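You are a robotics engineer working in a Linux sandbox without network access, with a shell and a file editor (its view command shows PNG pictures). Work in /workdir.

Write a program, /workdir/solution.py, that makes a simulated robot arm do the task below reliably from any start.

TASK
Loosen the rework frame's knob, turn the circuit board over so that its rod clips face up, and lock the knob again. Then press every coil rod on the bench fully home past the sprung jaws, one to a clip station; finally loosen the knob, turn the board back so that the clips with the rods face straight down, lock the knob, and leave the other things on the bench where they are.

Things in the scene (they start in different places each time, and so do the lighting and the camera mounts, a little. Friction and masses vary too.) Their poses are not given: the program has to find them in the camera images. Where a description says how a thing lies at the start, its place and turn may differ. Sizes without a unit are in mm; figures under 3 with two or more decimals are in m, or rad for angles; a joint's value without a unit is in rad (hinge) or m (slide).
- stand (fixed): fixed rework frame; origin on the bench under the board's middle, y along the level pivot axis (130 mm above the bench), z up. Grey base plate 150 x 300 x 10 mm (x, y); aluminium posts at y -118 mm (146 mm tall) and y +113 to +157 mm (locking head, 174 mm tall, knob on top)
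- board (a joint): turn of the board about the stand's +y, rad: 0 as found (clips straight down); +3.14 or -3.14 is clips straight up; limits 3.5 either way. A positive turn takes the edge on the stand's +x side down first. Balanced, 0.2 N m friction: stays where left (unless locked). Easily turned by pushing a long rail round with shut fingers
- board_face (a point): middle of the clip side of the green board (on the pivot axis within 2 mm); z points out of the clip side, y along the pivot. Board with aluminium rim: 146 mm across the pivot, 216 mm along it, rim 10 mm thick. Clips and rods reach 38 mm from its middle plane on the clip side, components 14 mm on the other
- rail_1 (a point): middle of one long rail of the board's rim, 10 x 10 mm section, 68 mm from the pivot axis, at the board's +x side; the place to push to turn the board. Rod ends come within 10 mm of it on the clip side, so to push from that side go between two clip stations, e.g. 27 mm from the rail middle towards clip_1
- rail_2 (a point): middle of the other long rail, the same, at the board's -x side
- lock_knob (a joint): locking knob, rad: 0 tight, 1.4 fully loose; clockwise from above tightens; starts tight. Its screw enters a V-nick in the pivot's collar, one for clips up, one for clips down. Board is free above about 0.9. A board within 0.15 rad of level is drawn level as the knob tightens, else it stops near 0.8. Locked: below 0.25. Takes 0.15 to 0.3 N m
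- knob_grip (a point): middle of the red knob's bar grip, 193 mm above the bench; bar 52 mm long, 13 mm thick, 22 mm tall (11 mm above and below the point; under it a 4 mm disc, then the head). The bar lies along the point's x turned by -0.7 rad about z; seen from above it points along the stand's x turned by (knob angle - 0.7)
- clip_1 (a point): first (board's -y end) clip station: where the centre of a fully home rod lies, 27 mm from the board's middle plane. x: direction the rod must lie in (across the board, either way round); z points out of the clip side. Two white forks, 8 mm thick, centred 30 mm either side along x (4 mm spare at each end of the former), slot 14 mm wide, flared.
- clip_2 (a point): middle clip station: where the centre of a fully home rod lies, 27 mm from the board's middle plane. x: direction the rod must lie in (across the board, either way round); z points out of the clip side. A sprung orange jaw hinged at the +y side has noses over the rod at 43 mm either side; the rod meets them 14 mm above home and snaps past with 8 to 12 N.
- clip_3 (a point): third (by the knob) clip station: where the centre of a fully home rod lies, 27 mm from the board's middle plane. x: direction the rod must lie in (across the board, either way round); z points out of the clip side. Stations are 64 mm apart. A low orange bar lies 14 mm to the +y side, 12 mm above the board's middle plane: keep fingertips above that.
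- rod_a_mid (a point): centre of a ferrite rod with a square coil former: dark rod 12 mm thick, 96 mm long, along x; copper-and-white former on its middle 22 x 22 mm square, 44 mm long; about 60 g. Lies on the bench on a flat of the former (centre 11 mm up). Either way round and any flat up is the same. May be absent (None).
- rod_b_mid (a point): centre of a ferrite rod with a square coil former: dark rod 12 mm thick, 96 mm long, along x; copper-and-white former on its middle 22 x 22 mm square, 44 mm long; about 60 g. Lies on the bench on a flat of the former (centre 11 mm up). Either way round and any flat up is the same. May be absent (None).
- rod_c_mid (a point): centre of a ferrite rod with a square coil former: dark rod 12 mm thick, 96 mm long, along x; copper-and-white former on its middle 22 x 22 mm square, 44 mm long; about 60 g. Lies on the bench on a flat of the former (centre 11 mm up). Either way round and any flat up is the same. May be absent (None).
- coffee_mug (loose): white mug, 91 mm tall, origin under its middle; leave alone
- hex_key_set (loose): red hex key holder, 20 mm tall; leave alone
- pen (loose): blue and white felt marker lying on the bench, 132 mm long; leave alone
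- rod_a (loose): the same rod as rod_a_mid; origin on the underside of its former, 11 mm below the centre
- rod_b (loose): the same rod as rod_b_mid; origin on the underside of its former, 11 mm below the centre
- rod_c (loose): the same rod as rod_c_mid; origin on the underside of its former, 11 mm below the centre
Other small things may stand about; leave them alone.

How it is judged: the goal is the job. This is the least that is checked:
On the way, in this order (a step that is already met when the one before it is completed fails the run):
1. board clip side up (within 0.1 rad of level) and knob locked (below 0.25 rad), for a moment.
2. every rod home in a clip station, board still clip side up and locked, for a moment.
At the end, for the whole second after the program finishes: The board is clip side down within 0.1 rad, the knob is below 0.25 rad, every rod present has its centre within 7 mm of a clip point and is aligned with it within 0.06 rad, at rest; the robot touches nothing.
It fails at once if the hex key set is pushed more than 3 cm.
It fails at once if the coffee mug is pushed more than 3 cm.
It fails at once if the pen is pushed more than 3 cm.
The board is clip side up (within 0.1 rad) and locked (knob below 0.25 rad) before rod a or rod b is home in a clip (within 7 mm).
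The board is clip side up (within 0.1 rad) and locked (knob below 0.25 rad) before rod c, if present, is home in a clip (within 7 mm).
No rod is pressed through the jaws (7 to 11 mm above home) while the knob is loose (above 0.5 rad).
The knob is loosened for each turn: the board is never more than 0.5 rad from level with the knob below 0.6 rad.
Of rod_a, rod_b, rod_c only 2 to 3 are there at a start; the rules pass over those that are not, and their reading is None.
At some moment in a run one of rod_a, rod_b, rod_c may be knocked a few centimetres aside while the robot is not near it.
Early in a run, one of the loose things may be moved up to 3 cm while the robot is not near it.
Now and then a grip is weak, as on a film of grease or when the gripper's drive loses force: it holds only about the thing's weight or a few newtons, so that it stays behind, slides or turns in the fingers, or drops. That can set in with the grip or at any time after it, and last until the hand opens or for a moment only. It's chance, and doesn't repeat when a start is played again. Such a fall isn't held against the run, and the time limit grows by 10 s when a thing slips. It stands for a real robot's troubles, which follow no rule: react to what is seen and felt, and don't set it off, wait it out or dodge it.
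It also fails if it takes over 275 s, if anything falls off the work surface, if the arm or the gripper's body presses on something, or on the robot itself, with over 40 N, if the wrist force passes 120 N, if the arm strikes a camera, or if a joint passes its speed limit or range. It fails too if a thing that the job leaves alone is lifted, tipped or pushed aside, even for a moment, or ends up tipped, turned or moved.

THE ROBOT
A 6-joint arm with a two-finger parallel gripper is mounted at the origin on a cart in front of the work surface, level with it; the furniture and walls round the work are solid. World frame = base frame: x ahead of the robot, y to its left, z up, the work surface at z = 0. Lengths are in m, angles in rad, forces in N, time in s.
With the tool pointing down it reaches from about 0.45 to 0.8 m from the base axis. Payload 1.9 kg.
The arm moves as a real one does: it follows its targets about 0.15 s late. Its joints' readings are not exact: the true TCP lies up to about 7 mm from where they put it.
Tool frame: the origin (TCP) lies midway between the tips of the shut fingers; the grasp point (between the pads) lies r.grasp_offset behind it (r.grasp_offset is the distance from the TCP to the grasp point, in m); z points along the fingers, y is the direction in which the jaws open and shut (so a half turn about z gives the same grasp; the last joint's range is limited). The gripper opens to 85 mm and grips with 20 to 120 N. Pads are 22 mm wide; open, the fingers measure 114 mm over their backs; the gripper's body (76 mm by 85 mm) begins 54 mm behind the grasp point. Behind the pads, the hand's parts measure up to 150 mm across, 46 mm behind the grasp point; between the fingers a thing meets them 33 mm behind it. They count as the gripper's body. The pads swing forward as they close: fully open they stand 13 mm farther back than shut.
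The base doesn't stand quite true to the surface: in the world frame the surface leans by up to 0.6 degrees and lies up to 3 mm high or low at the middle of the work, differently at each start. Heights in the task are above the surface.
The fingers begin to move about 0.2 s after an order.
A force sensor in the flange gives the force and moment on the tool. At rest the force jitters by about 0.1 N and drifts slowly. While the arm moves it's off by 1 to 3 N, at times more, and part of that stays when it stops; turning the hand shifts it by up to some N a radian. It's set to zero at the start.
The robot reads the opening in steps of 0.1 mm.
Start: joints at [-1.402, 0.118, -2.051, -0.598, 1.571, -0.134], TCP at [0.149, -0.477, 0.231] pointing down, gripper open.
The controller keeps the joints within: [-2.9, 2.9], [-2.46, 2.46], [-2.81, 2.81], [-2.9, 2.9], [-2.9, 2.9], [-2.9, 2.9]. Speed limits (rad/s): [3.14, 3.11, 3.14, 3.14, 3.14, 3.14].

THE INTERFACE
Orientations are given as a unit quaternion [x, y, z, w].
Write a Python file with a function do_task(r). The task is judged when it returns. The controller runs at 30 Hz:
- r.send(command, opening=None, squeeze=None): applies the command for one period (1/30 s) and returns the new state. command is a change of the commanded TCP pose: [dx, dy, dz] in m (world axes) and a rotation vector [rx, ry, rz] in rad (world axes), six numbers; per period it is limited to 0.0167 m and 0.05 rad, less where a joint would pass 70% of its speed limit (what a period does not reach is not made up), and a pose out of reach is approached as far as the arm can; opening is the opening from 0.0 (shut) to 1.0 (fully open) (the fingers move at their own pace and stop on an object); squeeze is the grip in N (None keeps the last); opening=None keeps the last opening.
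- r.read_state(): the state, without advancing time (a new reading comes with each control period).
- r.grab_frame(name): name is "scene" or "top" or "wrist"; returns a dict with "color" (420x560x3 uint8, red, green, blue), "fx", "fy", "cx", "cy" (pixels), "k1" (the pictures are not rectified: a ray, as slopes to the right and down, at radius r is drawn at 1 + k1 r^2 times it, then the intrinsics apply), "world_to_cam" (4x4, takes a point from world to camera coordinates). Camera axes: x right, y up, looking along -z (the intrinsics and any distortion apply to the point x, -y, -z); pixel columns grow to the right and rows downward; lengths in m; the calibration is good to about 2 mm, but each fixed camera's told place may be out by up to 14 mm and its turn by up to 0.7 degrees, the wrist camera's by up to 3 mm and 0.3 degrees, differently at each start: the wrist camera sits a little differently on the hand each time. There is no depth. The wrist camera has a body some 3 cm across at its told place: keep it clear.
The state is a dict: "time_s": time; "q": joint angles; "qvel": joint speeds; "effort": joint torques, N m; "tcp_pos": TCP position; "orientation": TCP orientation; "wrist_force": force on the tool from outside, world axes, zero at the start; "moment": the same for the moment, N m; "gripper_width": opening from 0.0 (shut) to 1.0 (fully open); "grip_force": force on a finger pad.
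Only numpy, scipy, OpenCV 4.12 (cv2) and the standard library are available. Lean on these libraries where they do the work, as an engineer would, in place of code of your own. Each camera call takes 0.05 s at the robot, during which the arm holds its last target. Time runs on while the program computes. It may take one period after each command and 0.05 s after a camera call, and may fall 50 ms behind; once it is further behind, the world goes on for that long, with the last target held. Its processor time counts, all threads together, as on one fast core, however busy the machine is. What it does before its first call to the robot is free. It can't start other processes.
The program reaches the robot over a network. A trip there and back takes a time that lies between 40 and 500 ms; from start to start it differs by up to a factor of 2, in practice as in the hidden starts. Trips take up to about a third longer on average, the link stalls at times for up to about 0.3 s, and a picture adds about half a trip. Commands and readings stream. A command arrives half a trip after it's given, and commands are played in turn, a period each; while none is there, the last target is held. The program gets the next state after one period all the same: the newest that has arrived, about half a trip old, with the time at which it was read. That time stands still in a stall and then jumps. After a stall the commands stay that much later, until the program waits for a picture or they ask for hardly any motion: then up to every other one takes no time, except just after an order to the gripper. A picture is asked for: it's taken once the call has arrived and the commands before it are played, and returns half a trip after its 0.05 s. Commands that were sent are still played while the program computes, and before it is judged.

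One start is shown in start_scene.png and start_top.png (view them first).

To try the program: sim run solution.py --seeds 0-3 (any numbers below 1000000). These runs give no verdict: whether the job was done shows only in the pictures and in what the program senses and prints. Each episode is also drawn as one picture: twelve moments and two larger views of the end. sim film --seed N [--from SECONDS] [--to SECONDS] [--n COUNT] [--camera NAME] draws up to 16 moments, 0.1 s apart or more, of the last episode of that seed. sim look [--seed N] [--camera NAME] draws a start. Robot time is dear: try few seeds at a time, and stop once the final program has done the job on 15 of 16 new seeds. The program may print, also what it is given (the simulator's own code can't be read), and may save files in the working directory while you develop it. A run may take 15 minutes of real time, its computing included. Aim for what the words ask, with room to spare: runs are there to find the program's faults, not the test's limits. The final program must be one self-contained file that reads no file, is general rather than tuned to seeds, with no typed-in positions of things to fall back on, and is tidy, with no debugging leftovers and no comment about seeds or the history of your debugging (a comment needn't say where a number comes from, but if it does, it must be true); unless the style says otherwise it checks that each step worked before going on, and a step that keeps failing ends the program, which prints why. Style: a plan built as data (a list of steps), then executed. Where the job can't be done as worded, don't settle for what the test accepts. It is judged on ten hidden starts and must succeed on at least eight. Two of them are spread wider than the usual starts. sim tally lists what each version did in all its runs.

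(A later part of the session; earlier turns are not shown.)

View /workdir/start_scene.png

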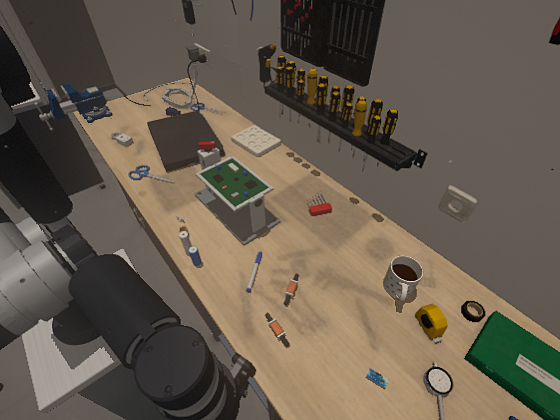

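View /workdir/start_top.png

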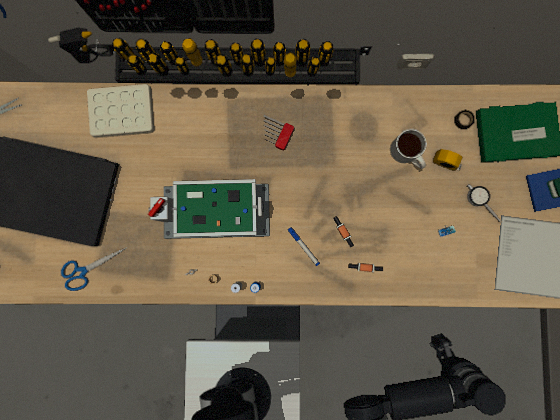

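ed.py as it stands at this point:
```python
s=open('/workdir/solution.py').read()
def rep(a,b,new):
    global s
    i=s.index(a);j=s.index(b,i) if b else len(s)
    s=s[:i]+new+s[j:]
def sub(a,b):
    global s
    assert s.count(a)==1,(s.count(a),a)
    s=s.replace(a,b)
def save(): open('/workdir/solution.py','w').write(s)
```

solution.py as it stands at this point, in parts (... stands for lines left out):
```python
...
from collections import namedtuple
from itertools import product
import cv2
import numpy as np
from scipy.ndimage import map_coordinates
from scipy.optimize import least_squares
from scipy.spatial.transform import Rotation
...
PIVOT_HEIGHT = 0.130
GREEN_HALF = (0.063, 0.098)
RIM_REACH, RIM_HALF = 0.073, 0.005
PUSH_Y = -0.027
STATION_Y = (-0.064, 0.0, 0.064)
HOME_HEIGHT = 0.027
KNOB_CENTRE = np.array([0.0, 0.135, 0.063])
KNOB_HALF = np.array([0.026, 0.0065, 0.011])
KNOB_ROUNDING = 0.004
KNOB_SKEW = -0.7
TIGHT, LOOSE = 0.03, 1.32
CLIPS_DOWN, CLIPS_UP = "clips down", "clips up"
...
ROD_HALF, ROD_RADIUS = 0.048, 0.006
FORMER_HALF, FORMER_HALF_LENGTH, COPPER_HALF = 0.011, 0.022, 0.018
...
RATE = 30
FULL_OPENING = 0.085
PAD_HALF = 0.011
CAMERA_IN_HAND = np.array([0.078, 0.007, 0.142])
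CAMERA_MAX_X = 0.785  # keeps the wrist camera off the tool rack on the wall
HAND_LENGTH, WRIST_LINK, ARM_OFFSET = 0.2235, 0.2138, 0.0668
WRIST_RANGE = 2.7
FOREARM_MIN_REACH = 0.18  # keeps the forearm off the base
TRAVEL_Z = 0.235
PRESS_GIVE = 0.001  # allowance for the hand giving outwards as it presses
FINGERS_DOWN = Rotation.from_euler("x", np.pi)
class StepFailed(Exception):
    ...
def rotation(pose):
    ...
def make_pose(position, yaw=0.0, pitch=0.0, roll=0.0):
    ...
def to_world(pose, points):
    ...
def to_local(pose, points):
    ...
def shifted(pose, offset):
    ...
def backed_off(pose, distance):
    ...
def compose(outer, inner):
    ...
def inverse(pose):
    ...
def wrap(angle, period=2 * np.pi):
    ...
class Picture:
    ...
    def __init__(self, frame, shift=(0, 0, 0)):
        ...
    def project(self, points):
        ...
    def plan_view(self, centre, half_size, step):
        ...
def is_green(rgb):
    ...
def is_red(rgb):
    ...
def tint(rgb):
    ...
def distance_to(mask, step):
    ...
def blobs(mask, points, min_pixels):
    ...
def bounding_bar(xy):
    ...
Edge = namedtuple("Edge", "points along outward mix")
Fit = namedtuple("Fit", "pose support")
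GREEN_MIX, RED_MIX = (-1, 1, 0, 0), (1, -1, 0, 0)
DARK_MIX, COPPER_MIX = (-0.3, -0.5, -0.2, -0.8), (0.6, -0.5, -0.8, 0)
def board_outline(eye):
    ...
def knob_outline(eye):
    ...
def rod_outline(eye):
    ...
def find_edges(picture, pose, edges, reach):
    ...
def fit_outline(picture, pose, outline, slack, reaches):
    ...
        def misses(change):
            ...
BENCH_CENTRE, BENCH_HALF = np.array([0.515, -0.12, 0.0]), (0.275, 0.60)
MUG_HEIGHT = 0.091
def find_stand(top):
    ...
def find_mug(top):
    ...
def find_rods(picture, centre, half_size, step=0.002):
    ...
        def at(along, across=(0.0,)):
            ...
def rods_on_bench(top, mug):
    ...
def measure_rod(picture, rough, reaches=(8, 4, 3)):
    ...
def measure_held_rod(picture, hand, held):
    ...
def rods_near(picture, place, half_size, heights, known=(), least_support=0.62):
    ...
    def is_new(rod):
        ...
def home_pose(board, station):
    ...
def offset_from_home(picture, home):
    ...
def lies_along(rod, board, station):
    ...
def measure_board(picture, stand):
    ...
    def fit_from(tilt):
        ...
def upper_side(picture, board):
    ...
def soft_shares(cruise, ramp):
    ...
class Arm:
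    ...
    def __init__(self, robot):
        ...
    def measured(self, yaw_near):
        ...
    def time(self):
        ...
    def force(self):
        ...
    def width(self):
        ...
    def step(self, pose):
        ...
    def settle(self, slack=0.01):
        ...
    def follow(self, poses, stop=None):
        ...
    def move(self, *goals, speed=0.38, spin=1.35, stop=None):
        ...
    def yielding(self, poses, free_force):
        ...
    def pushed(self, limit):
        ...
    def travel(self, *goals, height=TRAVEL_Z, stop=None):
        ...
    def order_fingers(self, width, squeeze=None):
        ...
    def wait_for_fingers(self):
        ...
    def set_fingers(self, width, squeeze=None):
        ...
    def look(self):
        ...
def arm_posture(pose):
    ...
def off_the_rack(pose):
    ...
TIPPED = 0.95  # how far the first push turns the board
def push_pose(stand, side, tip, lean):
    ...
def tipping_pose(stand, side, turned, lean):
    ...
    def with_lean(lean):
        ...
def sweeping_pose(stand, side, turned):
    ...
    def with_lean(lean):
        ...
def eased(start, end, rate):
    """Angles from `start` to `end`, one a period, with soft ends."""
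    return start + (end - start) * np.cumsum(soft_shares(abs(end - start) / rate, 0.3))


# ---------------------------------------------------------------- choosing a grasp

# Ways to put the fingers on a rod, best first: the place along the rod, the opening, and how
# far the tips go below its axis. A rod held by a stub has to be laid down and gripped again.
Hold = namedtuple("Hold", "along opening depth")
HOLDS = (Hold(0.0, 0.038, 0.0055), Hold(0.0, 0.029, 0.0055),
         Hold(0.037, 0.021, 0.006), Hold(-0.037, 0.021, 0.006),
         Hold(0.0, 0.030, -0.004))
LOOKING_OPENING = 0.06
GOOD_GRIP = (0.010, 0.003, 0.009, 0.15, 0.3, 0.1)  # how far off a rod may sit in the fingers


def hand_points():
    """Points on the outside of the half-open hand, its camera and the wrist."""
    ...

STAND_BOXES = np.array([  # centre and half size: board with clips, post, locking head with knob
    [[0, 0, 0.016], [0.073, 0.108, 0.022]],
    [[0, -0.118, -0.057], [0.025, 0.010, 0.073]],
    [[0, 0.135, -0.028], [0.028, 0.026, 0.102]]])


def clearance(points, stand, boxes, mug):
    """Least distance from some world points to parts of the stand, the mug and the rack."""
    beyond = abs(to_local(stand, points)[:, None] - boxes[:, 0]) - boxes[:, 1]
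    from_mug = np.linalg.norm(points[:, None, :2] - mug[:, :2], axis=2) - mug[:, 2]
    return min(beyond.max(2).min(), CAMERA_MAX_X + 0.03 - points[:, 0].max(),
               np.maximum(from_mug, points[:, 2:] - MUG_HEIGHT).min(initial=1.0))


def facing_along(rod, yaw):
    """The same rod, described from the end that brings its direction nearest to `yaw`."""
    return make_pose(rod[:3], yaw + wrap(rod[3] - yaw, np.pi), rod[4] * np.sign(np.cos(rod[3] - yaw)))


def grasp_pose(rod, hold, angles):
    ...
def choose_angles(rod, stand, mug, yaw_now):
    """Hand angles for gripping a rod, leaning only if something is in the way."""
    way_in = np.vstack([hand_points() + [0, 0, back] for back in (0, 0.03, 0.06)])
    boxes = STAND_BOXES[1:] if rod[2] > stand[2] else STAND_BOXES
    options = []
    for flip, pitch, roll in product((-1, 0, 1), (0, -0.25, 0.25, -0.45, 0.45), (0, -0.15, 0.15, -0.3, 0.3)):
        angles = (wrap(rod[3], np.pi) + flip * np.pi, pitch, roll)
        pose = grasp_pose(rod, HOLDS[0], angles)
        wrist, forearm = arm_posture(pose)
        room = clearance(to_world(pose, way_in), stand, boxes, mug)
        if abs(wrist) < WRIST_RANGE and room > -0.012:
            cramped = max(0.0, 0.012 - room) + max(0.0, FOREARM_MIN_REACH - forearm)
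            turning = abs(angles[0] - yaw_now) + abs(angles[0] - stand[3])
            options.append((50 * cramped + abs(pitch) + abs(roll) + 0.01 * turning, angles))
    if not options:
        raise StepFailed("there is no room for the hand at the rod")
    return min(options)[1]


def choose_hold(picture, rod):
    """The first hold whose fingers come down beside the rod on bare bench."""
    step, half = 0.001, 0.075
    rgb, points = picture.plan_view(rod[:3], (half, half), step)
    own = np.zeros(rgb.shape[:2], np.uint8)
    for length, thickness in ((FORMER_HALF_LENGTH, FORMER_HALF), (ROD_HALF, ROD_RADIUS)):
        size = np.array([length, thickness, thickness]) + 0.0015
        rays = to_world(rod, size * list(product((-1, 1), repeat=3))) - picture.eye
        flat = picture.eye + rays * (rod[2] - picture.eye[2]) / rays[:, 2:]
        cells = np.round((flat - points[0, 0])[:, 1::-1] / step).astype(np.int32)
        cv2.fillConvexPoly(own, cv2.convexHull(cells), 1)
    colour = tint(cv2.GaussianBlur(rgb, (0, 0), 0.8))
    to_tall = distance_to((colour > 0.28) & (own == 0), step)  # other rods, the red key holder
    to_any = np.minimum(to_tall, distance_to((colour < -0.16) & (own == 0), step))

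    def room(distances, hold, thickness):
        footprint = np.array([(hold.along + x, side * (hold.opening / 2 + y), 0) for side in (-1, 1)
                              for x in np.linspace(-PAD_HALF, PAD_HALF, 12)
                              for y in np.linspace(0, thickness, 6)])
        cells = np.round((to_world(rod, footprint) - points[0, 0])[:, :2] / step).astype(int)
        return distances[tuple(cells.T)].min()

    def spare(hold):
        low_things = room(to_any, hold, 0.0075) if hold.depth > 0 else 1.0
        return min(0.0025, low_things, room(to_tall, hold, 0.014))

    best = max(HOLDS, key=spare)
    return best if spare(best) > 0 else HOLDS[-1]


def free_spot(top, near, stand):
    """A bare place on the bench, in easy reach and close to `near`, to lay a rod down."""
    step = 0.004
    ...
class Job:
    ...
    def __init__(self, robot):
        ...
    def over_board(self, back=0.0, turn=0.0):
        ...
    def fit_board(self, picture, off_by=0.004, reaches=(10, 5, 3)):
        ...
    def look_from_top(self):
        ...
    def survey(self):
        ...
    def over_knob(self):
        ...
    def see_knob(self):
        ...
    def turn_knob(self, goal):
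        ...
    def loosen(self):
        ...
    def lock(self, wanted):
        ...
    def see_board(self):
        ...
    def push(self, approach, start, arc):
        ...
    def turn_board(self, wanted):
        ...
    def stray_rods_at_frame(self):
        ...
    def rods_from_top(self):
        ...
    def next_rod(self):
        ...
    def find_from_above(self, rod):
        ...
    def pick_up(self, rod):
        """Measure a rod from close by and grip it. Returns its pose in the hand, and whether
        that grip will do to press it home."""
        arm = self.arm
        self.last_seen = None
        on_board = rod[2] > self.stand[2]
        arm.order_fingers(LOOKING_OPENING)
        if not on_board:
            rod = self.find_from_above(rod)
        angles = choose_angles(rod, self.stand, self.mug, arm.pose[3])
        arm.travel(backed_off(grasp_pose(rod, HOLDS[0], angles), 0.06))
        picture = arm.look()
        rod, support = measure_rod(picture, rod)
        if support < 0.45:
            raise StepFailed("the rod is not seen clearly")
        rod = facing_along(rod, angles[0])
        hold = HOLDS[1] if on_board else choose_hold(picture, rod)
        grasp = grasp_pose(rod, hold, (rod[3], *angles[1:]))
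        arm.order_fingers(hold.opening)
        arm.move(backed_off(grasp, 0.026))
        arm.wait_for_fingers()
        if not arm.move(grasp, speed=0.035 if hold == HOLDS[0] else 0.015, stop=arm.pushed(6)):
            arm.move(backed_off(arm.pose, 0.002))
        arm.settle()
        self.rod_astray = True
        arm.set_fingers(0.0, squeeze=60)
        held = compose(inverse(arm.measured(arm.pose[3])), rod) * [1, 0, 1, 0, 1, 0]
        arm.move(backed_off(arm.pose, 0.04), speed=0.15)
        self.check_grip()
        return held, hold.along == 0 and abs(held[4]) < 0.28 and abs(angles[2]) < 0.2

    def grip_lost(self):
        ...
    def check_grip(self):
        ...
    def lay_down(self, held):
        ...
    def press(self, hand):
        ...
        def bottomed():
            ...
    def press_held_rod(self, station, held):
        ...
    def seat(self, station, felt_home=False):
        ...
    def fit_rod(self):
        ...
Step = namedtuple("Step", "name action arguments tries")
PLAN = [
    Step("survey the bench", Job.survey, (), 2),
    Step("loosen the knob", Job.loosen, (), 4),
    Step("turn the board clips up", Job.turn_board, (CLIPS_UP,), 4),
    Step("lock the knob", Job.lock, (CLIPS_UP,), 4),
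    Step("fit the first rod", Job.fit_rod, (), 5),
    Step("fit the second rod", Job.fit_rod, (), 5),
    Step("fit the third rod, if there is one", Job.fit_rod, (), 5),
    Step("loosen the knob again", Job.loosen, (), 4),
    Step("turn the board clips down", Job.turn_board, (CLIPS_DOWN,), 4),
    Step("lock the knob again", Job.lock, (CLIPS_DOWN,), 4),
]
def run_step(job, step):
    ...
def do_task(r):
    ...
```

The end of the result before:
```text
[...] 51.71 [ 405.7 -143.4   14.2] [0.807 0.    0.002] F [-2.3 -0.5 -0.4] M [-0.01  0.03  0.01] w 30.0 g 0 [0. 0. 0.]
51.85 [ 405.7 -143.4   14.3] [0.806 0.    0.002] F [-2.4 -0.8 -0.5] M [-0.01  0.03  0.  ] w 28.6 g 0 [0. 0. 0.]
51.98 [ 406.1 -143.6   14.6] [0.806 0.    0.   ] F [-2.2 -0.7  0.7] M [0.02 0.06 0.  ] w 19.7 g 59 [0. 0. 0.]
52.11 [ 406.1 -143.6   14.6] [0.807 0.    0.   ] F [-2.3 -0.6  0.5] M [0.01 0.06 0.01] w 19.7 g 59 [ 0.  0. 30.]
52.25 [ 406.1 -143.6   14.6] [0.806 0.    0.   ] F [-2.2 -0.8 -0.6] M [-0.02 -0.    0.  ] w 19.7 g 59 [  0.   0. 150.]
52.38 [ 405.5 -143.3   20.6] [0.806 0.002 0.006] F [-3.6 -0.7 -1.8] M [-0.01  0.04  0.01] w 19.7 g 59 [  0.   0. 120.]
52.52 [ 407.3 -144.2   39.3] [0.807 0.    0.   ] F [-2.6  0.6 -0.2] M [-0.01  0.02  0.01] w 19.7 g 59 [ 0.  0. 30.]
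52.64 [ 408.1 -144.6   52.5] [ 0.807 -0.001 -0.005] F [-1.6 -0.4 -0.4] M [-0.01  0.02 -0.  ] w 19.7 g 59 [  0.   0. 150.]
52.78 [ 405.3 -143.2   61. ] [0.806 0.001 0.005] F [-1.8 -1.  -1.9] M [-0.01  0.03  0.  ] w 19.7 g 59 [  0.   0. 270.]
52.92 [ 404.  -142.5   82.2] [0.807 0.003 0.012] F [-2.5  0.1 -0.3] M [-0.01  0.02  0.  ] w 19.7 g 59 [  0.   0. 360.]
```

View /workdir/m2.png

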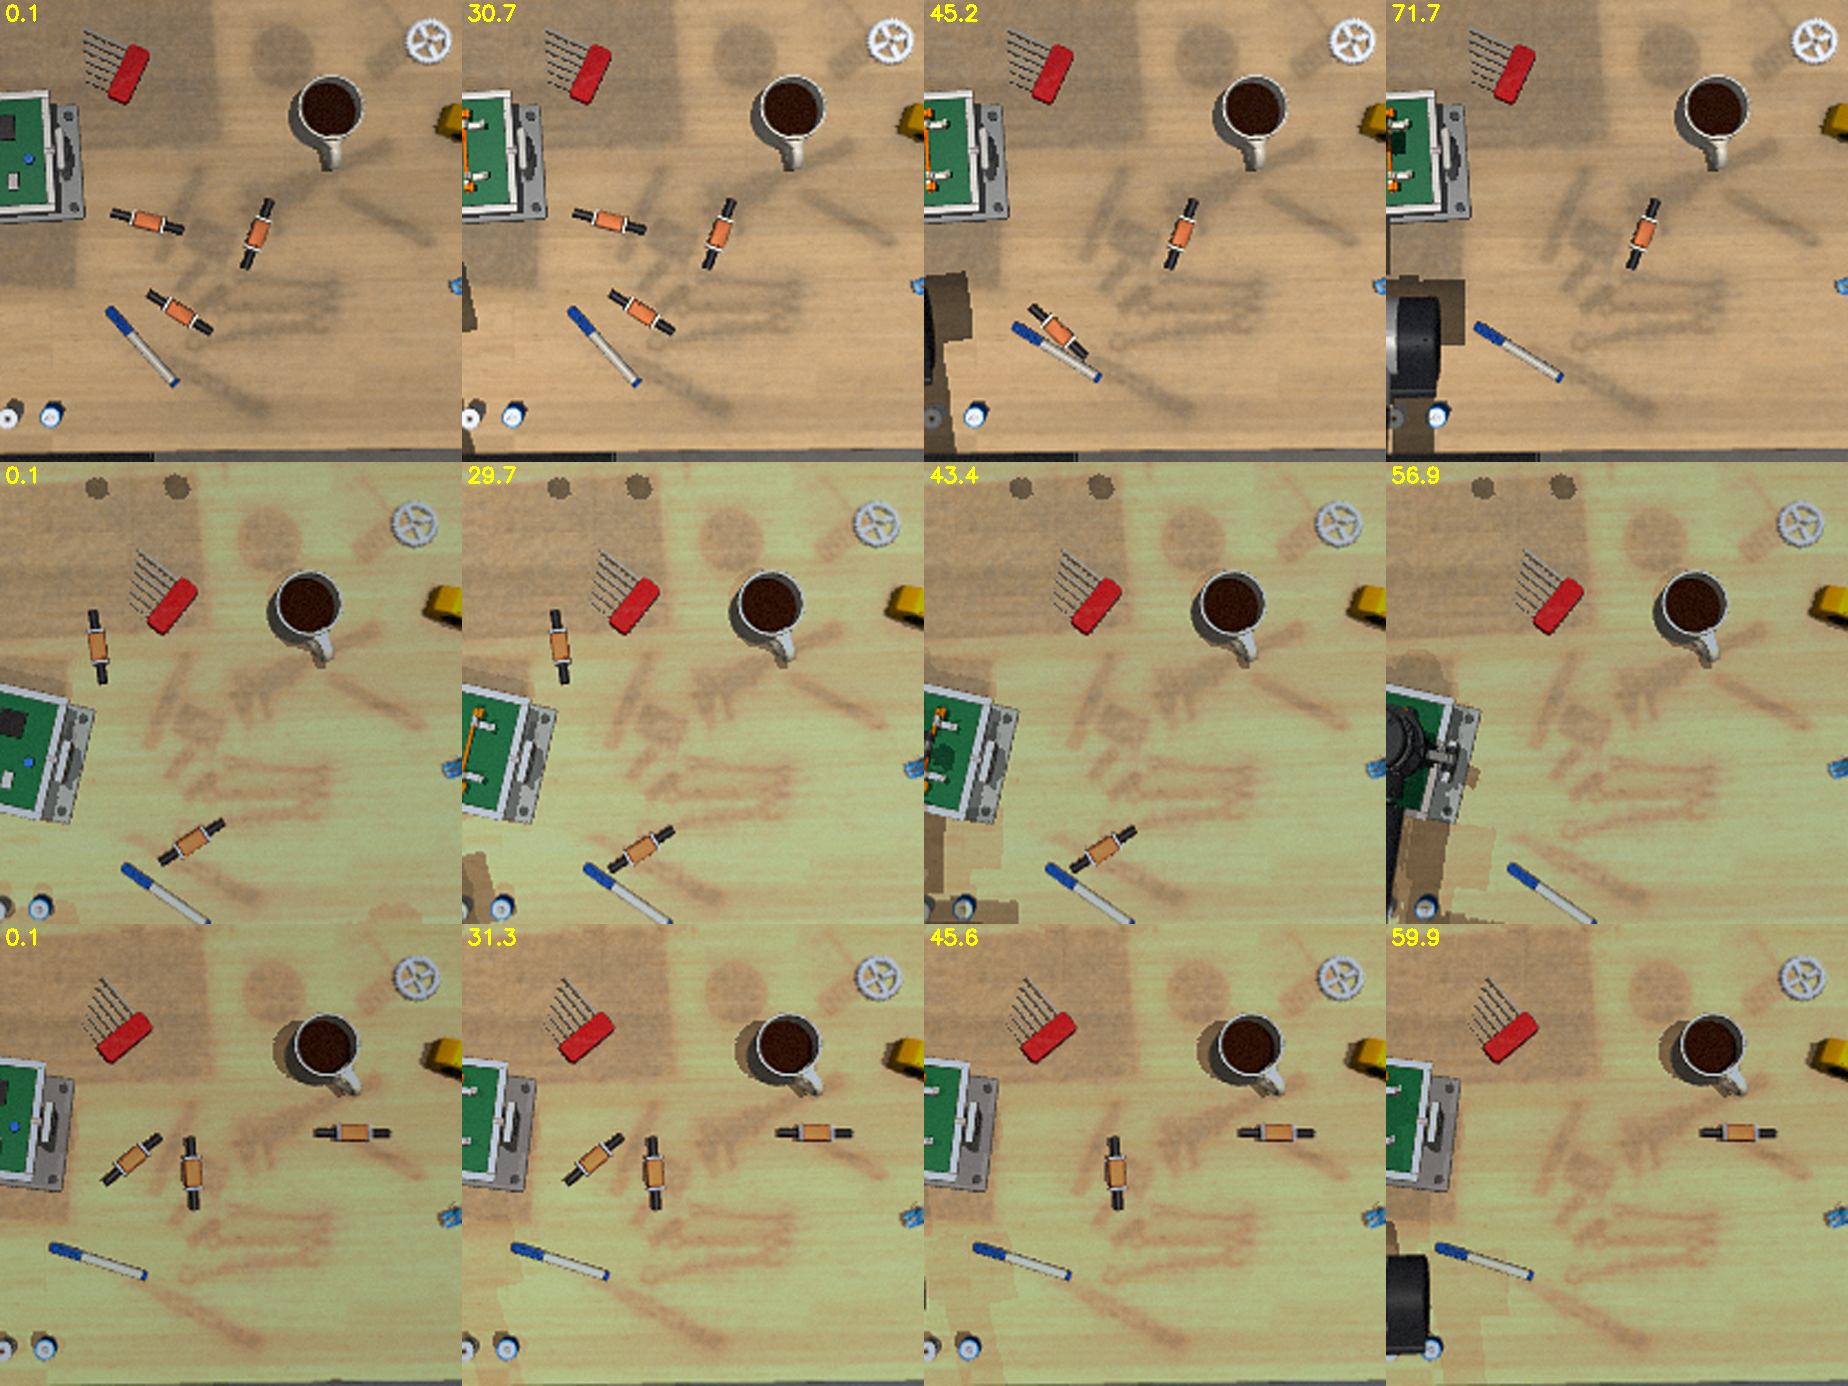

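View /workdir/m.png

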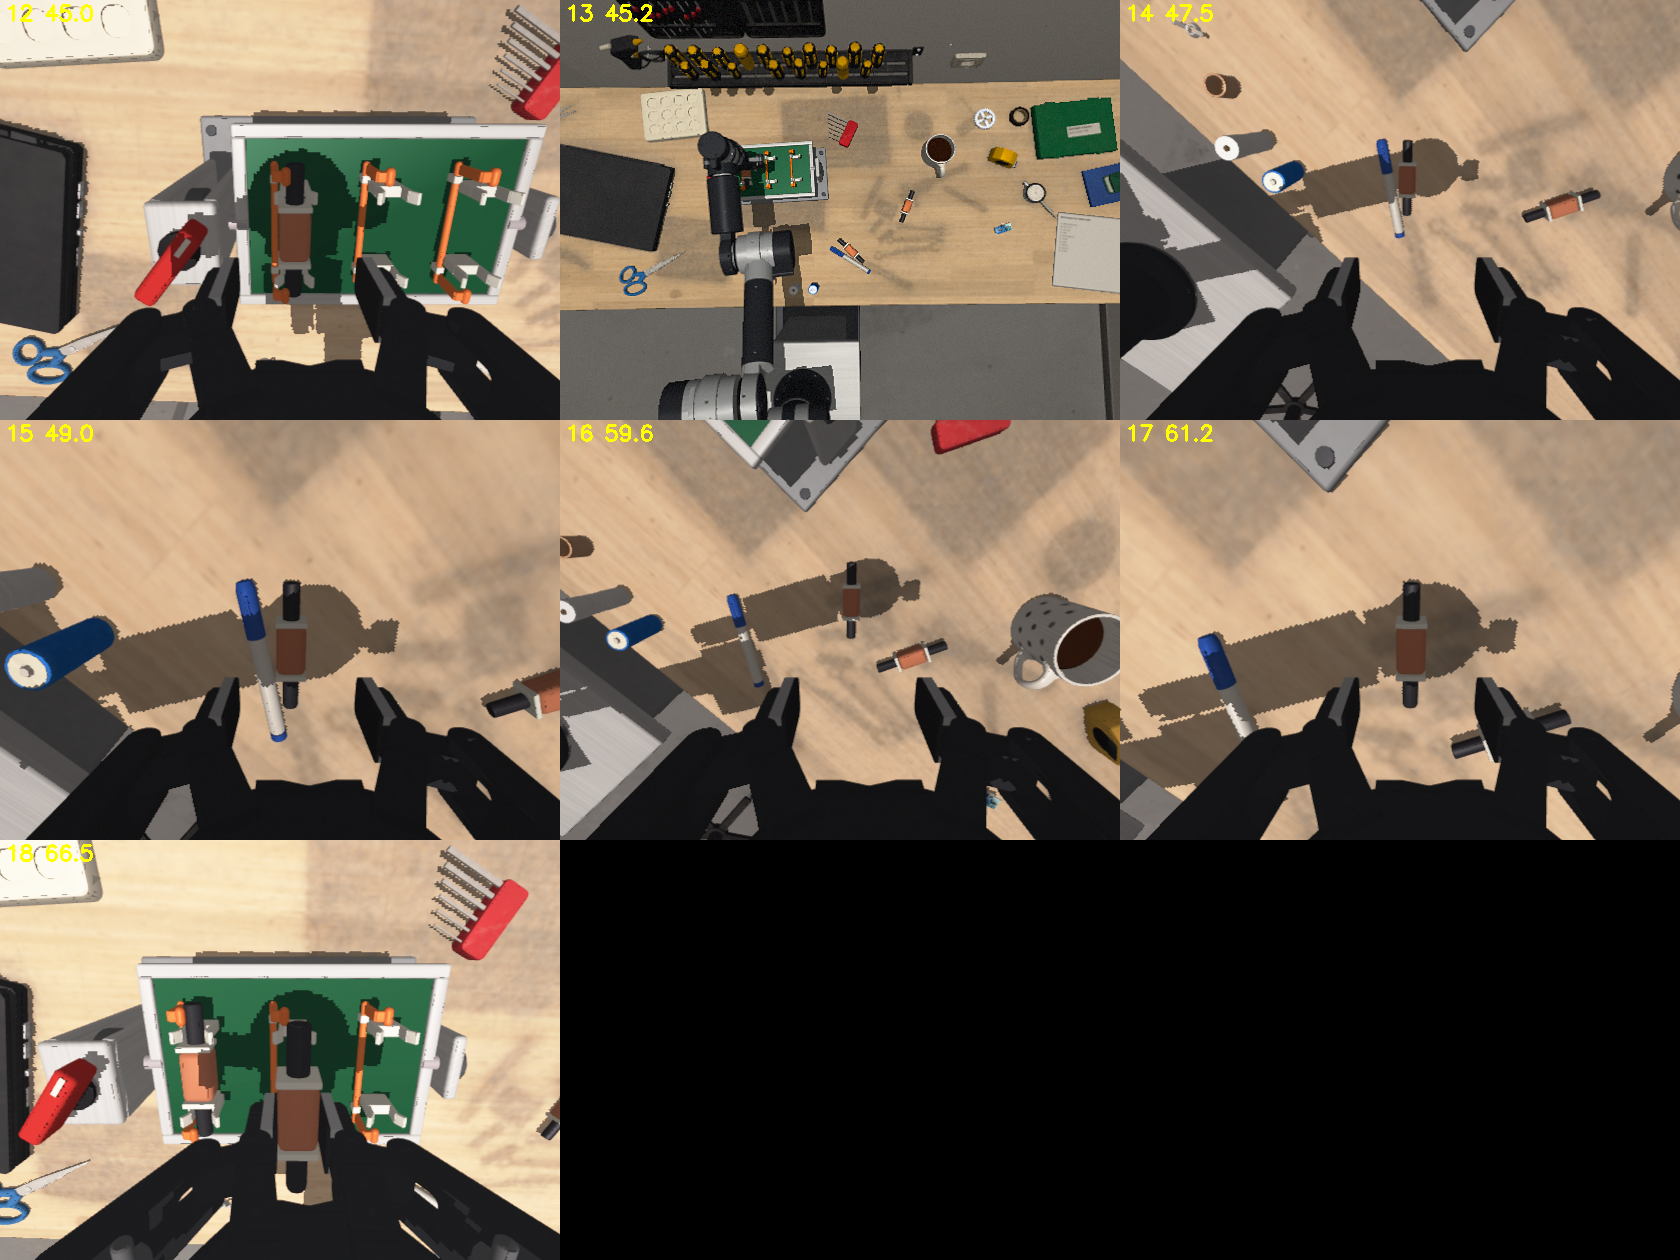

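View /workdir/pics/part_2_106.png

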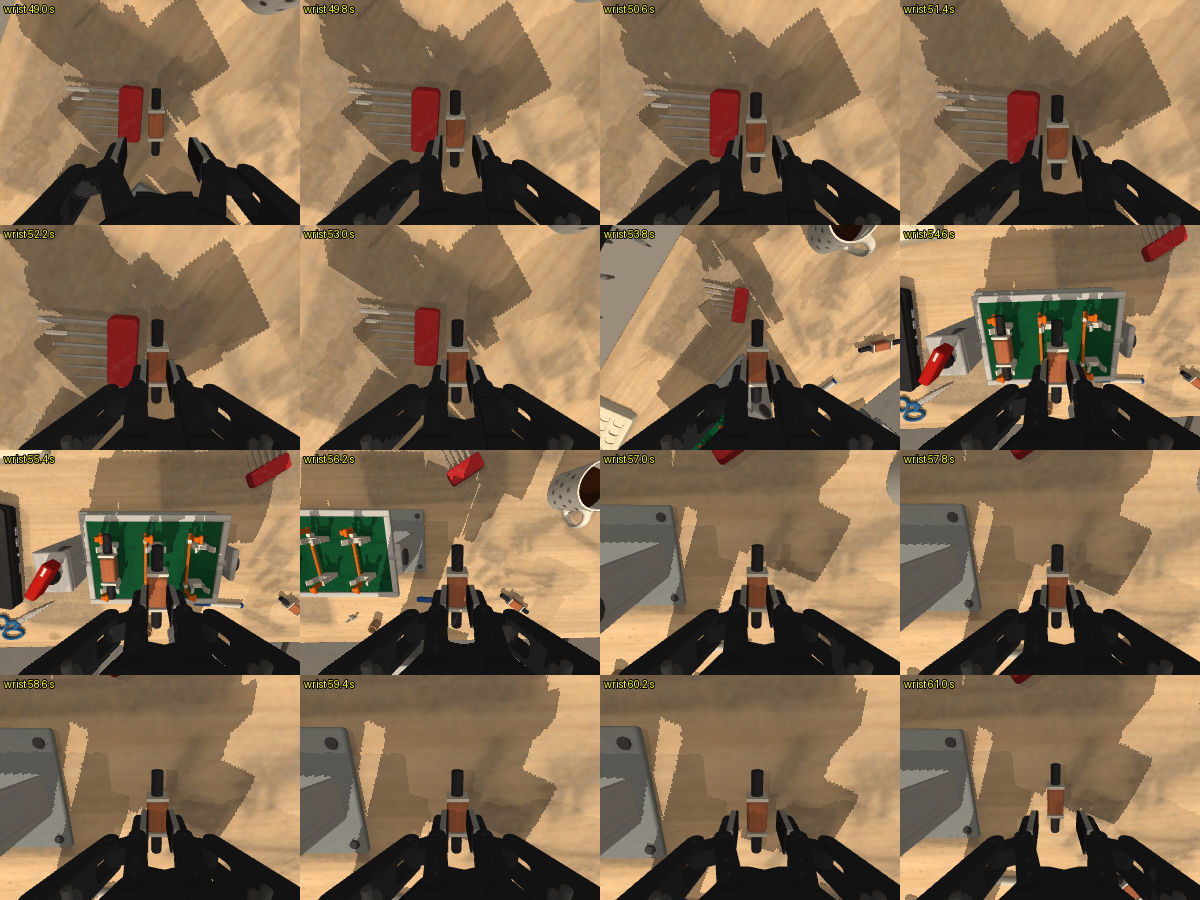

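```bash
cd /workdir; python3 - <<'E'
from ed import *
sub('''         Hold(0.037, 0.021, 0.006), Hold(-0.037, 0.021, 0.006),
''','''         Hold(0.037, 0.021, 0.006), Hold(-0.037, 0.021, 0.006),
         Hold(0.050, 0.021, 0.006), Hold(-0.050, 0.021, 0.006),
''')
rep("def clearance","def facing_along",'''def hand_room(hand, stand, mug):
    """Least distance to the stand, the mug and the rack as the hand comes in to a pose.
    The board does not count for a hand that reaches for something lying on it."""
    points = to_world(hand, np.vstack([hand_points() + [0, 0, back] for back in (0, 0.03, 0.06)]))
    boxes = STAND_BOXES[1:] if hand[2] > stand[2] - 0.01 else STAND_BOXES
    beyond = abs(to_local(stand, points)[:, None] - boxes[:, 0]) - boxes[:, 1]
    from_mug = np.linalg.norm(points[:, None, :2] - mug[:, :2], axis=2) - mug[:, 2]
    return min(beyond.max(2).min(), CAMERA_MAX_X + 0.03 - points[:, 0].max(),
               np.maximum(from_mug, points[:, 2:] - MUG_HEIGHT).min(initial=1.0))


''')
sub('''    way_in = np.vstack([hand_points() + [0, 0, back] for back in (0, 0.03, 0.06)])
    boxes = STAND_BOXES[1:] if rod[2] > stand[2] else STAND_BOXES
''','')
sub("room = clearance(to_world(pose, way_in), stand, boxes, mug)","room = hand_room(pose, stand, mug)")
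sub("def choose_hold(picture, rod):","def choose_hold(picture, rod, holds):")
sub('''    """The first hold whose fingers come down beside the rod on bare bench."""
    step, half = 0.001, 0.075''','''    """The first of some holds whose fingers come down beside the rod on bare bench."""
    step, half = 0.001, 0.08''')
sub('''    best = max(HOLDS, key=spare)
    return best if spare(best) > 0 else HOLDS[-1]''','''    best = max(holds, key=spare)
    return best if spare(best) > 0 else holds[-1]''')
sub('''        hold = HOLDS[1] if on_board else choose_hold(picture, rod)
        grasp = grasp_pose(rod, hold, (rod[3], *angles[1:]))
''','''        angles = (rod[3], *angles[1:])
        holds = [hold for hold in HOLDS if hold.along == 0
                 or hand_room(grasp_pose(rod, hold, angles), self.stand, self.mug) > 0.005]
        hold = HOLDS[1] if on_board else choose_hold(picture, rod, holds)
        grasp = grasp_pose(rod, hold, angles)
''')
save()
import cv2,numpy as np
f=cv2.imread('pics/film_6_5.png');e=cv2.resize(f[675:1125,600:1200],(560,420),interpolation=cv2.INTER_AREA)
cv2.imwrite('m2.png',cv2.resize(np.hstack([cv2.imread('pics/look_5.png'),e]),None,fx=1.5,fy=1.5))
E
cat solution.py wrap.py > dev.py; echo 'PLAN=PLAN[:7]' >> dev.py; sim run dev.py --seeds 106,3,5 | sed 's/array//g;s/np.float64//g'; sim tally | tail -1
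```

View /workdir/m2.png

```text
seed 106: ran (90.01 s, 0.43 s of it while the program computed)
  peaks (forces smoothed over 0.04 s; joint_speed as a share of its limit): {'wrist_N': 63.87, 'joint_speed': 0.57}
  printed:
          0.0 rods_on_bench [([ 0.4841, -0.1635]), ([ 0.3812, -0.3098]), ([ 0.6186, -0.1955])]
      5.6 s  survey the bench: done
          7.1 see_knob 0.198
          12.4 see_knob 1.319
     12.4 s  loosen the knob: done
          23.5 see_board (-0.05, 'clips up', ([ 0.5596,  0.0615,  0.1354, -0.0341]), ([-0.0006,  0.0001,  0.    ]))
     23.5 s  turn the board clips up: done
          24.9 see_knob 1.319
          30.2 see_knob 0.06
     30.2 s  lock the knob: done
          30.2 rods_on_bench [([ 0.6218, -0.1918]), ([ 0.4872, -0.1599]), ([ 0.3843, -0.3061])]
          34.3 choose_hold Hold(along=0.0, opening=0.038, depth=0.0055)
          37.0 pick_up ((([ 0.0002,  0.    ,  0.006 , -0.    , -0.0003,  0.    ]), True), ([ 0.4872, -0.1599,  0.011 ,  0.7771,  0.    ,  0.    ]), 0.0205)
          40.6 measure_held_rod [-0.0008 -0.0005  0.0042 -0.0019  0.0193 -0.    ]
          44.1 press (-0.003, np.True_, ([-0.0017,  0.0641,  0.024 ]), (-0.01928144641579843))
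          45.8 offset_from_home [ 0.0015  0.0004 -0.0002]
     45.8 s  fit the first rod: done
          45.8 rods_on_bench [([ 0.6692, -0.1788]), ([ 0.3843, -0.3061])]
          49.7 choose_hold Hold(along=0.0, opening=0.03, depth=-0.004)
          53.2 pick_up ((([ 0.0001,  0.    , -0.0096,  0.    , -0.001 ,  0.    ]), True), ([ 0.6692, -0.1788,  0.011 ,  2.1692,  0.    ,  0.    ]), 0.0179)
          55.5 measure_held_rod [-0.001  -0.0007 -0.0102 -0.0021 -0.001   0.    ]
          61.0 lay_down None
     61.0 s  fit the second rod: try 1 failed: the rod shifted in the fingers or would not go in, and was laid down
          64.3 choose_hold Hold(along=0.0, opening=0.038, depth=0.0055)
          66.9 pick_up ((([-0.0004, -0.    ,  0.0054, -0.    ,  0.0011,  0.    ]), True), ([ 0.54  , -0.188 ,  0.0164, -0.0356,  0.    ,  0.    ]), 0.0205)
          69.5 measure_held_rod [-0.0007 -0.0007  0.0045 -0.0042  0.0011 -0.    ]
          72.5 press (-0.0023, True, ([-0.001 ,  0.0007,  0.0224]), (-0.001100226600949883))
          74.2 offset_from_home [ 0.0023  0.0001 -0.0002]
     74.2 s  fit the second rod: done
          74.2 rods_on_bench [([ 0.3843, -0.3061])]
          78.4 choose_hold Hold(along=0.0, opening=0.038, depth=0.0055)
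          81.0 pick_up ((([-0.0002, -0.    ,  0.0059,  0.    ,  0.0007, -0.    ]), True), ([ 0.3843, -0.3061,  0.011 ,  0.9349,  0.    ,  0.    ]), 0.0205)
          83.8 measure_held_rod [-0.0005 -0.0009  0.0053 -0.0023  0.0007 -0.    ]
          86.7 press (-0.0019, True, ([-0.0007, -0.0635,  0.0216]), (-0.0007445297017532049))
          88.6 offset_from_home [ 0.0019 -0.0001 -0.0009]
     88.6 s  fit the third rod, if there is one: done
    Finished with 3 rods fitted.
    force peaks [(26, 41), (28, 63), (44, 24)]
    KEY 0.4026_282.5 wall 373 frames 26 in 39
seed 3: ran (85.58 s, 0.43 s of it while the program computed)
  peaks (forces smoothed over 0.04 s; joint_speed as a share of its limit): {'wrist_N': 23.76, 'joint_speed': 0.53}
  printed:
          0.0 rods_on_bench [([ 0.5458, -0.1712]), ([ 0.5279, -0.3136]), ([ 0.4271, -0.2114])]
      5.1 s  survey the bench: done
          6.6 see_knob 0.021
          11.8 see_knob 1.317
     11.8 s  loosen the knob: done
          22.7 see_board (-0.041, 'clips up', ([0.6206, 0.0582, 0.1338, 0.0372]), ([-0.0005,  0.0005,  0.0002]))
     22.7 s  turn the board clips up: done
          24.1 see_knob 1.315
          29.2 see_knob 0.036
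     29.2 s  lock the knob: done
          29.2 rods_on_bench [([ 0.5479, -0.1658]), ([ 0.53  , -0.3083]), ([ 0.4292, -0.2061])]
          32.9 choose_hold Hold(along=0.0, opening=0.038, depth=0.0055)
          35.4 pick_up ((([-0.    , -0.    ,  0.006 ,  0.    , -0.0002, -0.    ]), True), ([ 0.5479, -0.1658,  0.011 ,  1.3082,  0.    ,  0.    ]), 0.0203)
          38.8 measure_held_rod [-0.0017 -0.0004 -0.0006  0.0017 -0.0002  0.    ]
          41.8 press (-0.0029, True, ([-0.0006,  0.0645,  0.0282]), (0.0001694007030648148))
          43.4 offset_from_home [ 0.0013  0.0004 -0.0009]
     43.4 s  fit the first rod: done
          43.4 rods_on_bench [([ 0.5299, -0.3083]), ([ 0.4058, -0.1472])]
          47.4 choose_hold Hold(along=0.05, opening=0.021, depth=0.006)
          51.0 pick_up ((([-0.0503, -0.    ,  0.0066, -0.    ,  0.0005, -0.    ]), False), ([ 0.4058, -0.1472,  0.011 ,  0.817 ,  0.    ,  0.    ]), 0.0082)
          56.5 lay_down None
          59.8 choose_hold Hold(along=0.0, opening=0.038, depth=0.0055)
          62.5 pick_up ((([ 0.0005,  0.    ,  0.006 ,  0.    , -0.0004, -0.    ]), True), ([ 0.516 , -0.196 ,  0.0148,  0.804 ,  0.    ,  0.    ]), 0.0203)
          65.2 measure_held_rod [-0.0003 -0.0003  0.0043 -0.0001 -0.0004  0.    ]
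          68.6 press (-0.0022, np.True_, ([-0.0012,  0.0004,  0.0227]), (0.0004281771451899452))
          70.2 offset_from_home [ 0.0025  0.0004 -0.0008]
     70.2 s  fit the second rod: done
          70.2 rods_on_bench [([ 0.53  , -0.3083])]
          74.2 choose_hold Hold(along=0.0, opening=0.038, depth=0.0055)
          76.7 pick_up ((([-0.    ,  0.    ,  0.006 ,  0.    ,  0.0003, -0.    ]), True), ([ 0.53  , -0.3083,  0.011 ,  2.7677,  0.    ,  0.    ]), 0.0205)
          79.4 measure_held_rod [-0.0001 -0.0006  0.0056 -0.0004  0.0003  0.    ]
          82.3 press (-0.0021, True, ([-0.001 , -0.0634,  0.0209]), (-0.00030920900220321457))
          84.2 offset_from_home [ 0.0018  0.0004 -0.0008]
     84.2 s  fit the third rod, if there is one: done
    Finished with 3 rods fitted.
    force peaks [(68, 24)]
    KEY 0.4357_282.5 wall 346 frames 25 in 31
seed 5: ran (93.97 s, 0.59 s of it while the program computed)
  peaks (forces smoothed over 0.04 s; joint_speed as a share of its limit): {'wrist_N': 25.08, 'joint_speed': 0.62}
  printed:
          0.0 rods_on_bench [([ 0.5661, -0.4341]), ([ 0.5392, -0.1479]), ([ 0.519 , -0.2249])]
      5.4 s  survey the bench: done
          6.9 see_knob 0.021
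          12.3 see_knob 1.323
     12.3 s  loosen the knob: done
          23.2 see_board (-0.013, 'clips up', ([ 0.5946,  0.0664,  0.133 , -0.1431]), ([-0.0015, -0.0013, -0.0004]))
     23.2 s  turn the board clips up: done
          24.7 see_knob 1.322
          30.1 see_knob 0.039
     30.1 s  lock the knob: done
          30.1 rods_on_bench [([ 0.5683, -0.4374]), ([ 0.5213, -0.2282]), ([ 0.5414, -0.1512])]
          33.9 choose_hold Hold(along=0.0, opening=0.038, depth=0.0055)
          36.7 pick_up ((([ 0.    ,  0.    ,  0.0061, -0.    , -0.    ,  0.    ]), True), ([ 0.5414, -0.1512,  0.011 ,  2.2491,  0.    ,  0.    ]), 0.0206)
          39.6 measure_held_rod [-0.0002 -0.0001  0.005  -0.0019 -0.      0.    ]
          42.5 press (-0.0011, True, ([-0.0018,  0.0647,  0.0217]), (3.533059497096147e-05))
          44.2 offset_from_home [ 0.0015  0.0007 -0.0005]
     44.2 s  fit the first rod: done
          44.2 rods_on_bench [([ 0.5683, -0.4375]), ([ 0.5213, -0.2283])]
          48.4 choose_hold Hold(along=0.0, opening=0.038, depth=0.0055)
          51.0 pick_up ((([-0.0002,  0.    ,  0.0057,  0.    ,  0.0007, -0.    ]), True), ([ 0.5213, -0.2283,  0.011 ,  0.0296,  0.    ,  0.    ]), 0.0217)
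          53.7 measure_held_rod [-0.0002 -0.0001  0.005  -0.0018  0.0007 -0.    ]
          57.2 press (-0.0072, np.False_, ([-0.0012,  0.0001,  0.022 ]), (-0.0006875119772373761))
          58.9 offset_from_home [-0.0004 -0.0005 -0.0006]
          62.4 press (0.0008, True, ([-0.0007,  0.0003,  0.038 ]), (0.0))
     62.8 s  fit the second rod: done
          62.8 rods_on_bench [([ 0.5683, -0.4375])]
          67.6 choose_hold Hold(along=0.0, opening=0.038, depth=0.0055)
          70.2 pick_up ((([-0.0002, -0.    , -0.0012,  0.    , -0.2382, -0.    ]), False), ([ 0.5683, -0.4375,  0.011 ,  1.5326,  0.    ,  0.    ]), 0.0218)
          77.8 lay_down None
          81.6 choose_hold Hold(along=0.0, opening=0.038, depth=0.0055)
          84.2 pick_up ((([-0.0006,  0.    ,  0.006 , -0.    ,  0.0002,  0.    ]), True), ([ 0.46  , -0.444 ,  0.014 ,  1.5305,  0.    ,  0.    ]), 0.0205)
          87.4 measure_held_rod [-0.0012  0.0001  0.0047 -0.0018  0.0002 -0.    ]
          90.6 press (-0.0019, True, ([ 0.0012, -0.0643,  0.0214]), (-0.0001587098668449638))
          92.5 offset_from_home [ 0.0034 -0.0003 -0.0004]
     92.5 s  fit the third rod, if there is one: done
    Finished with 3 rods fitted.
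    force peaks [(8, 24), (62, 26), (90, 26)]
    KEY 0.4236_282.5 wall 406 frames 25 in 38
seed 3 drawn, picture: /workdir/pics/film_33_3.png
seed 5 drawn, picture: /workdir/pics/film_33_5.png
seed 106 drawn, picture: /workdir/pics/film_33_106.png
3 run
The program as it stands hasn't run.
```

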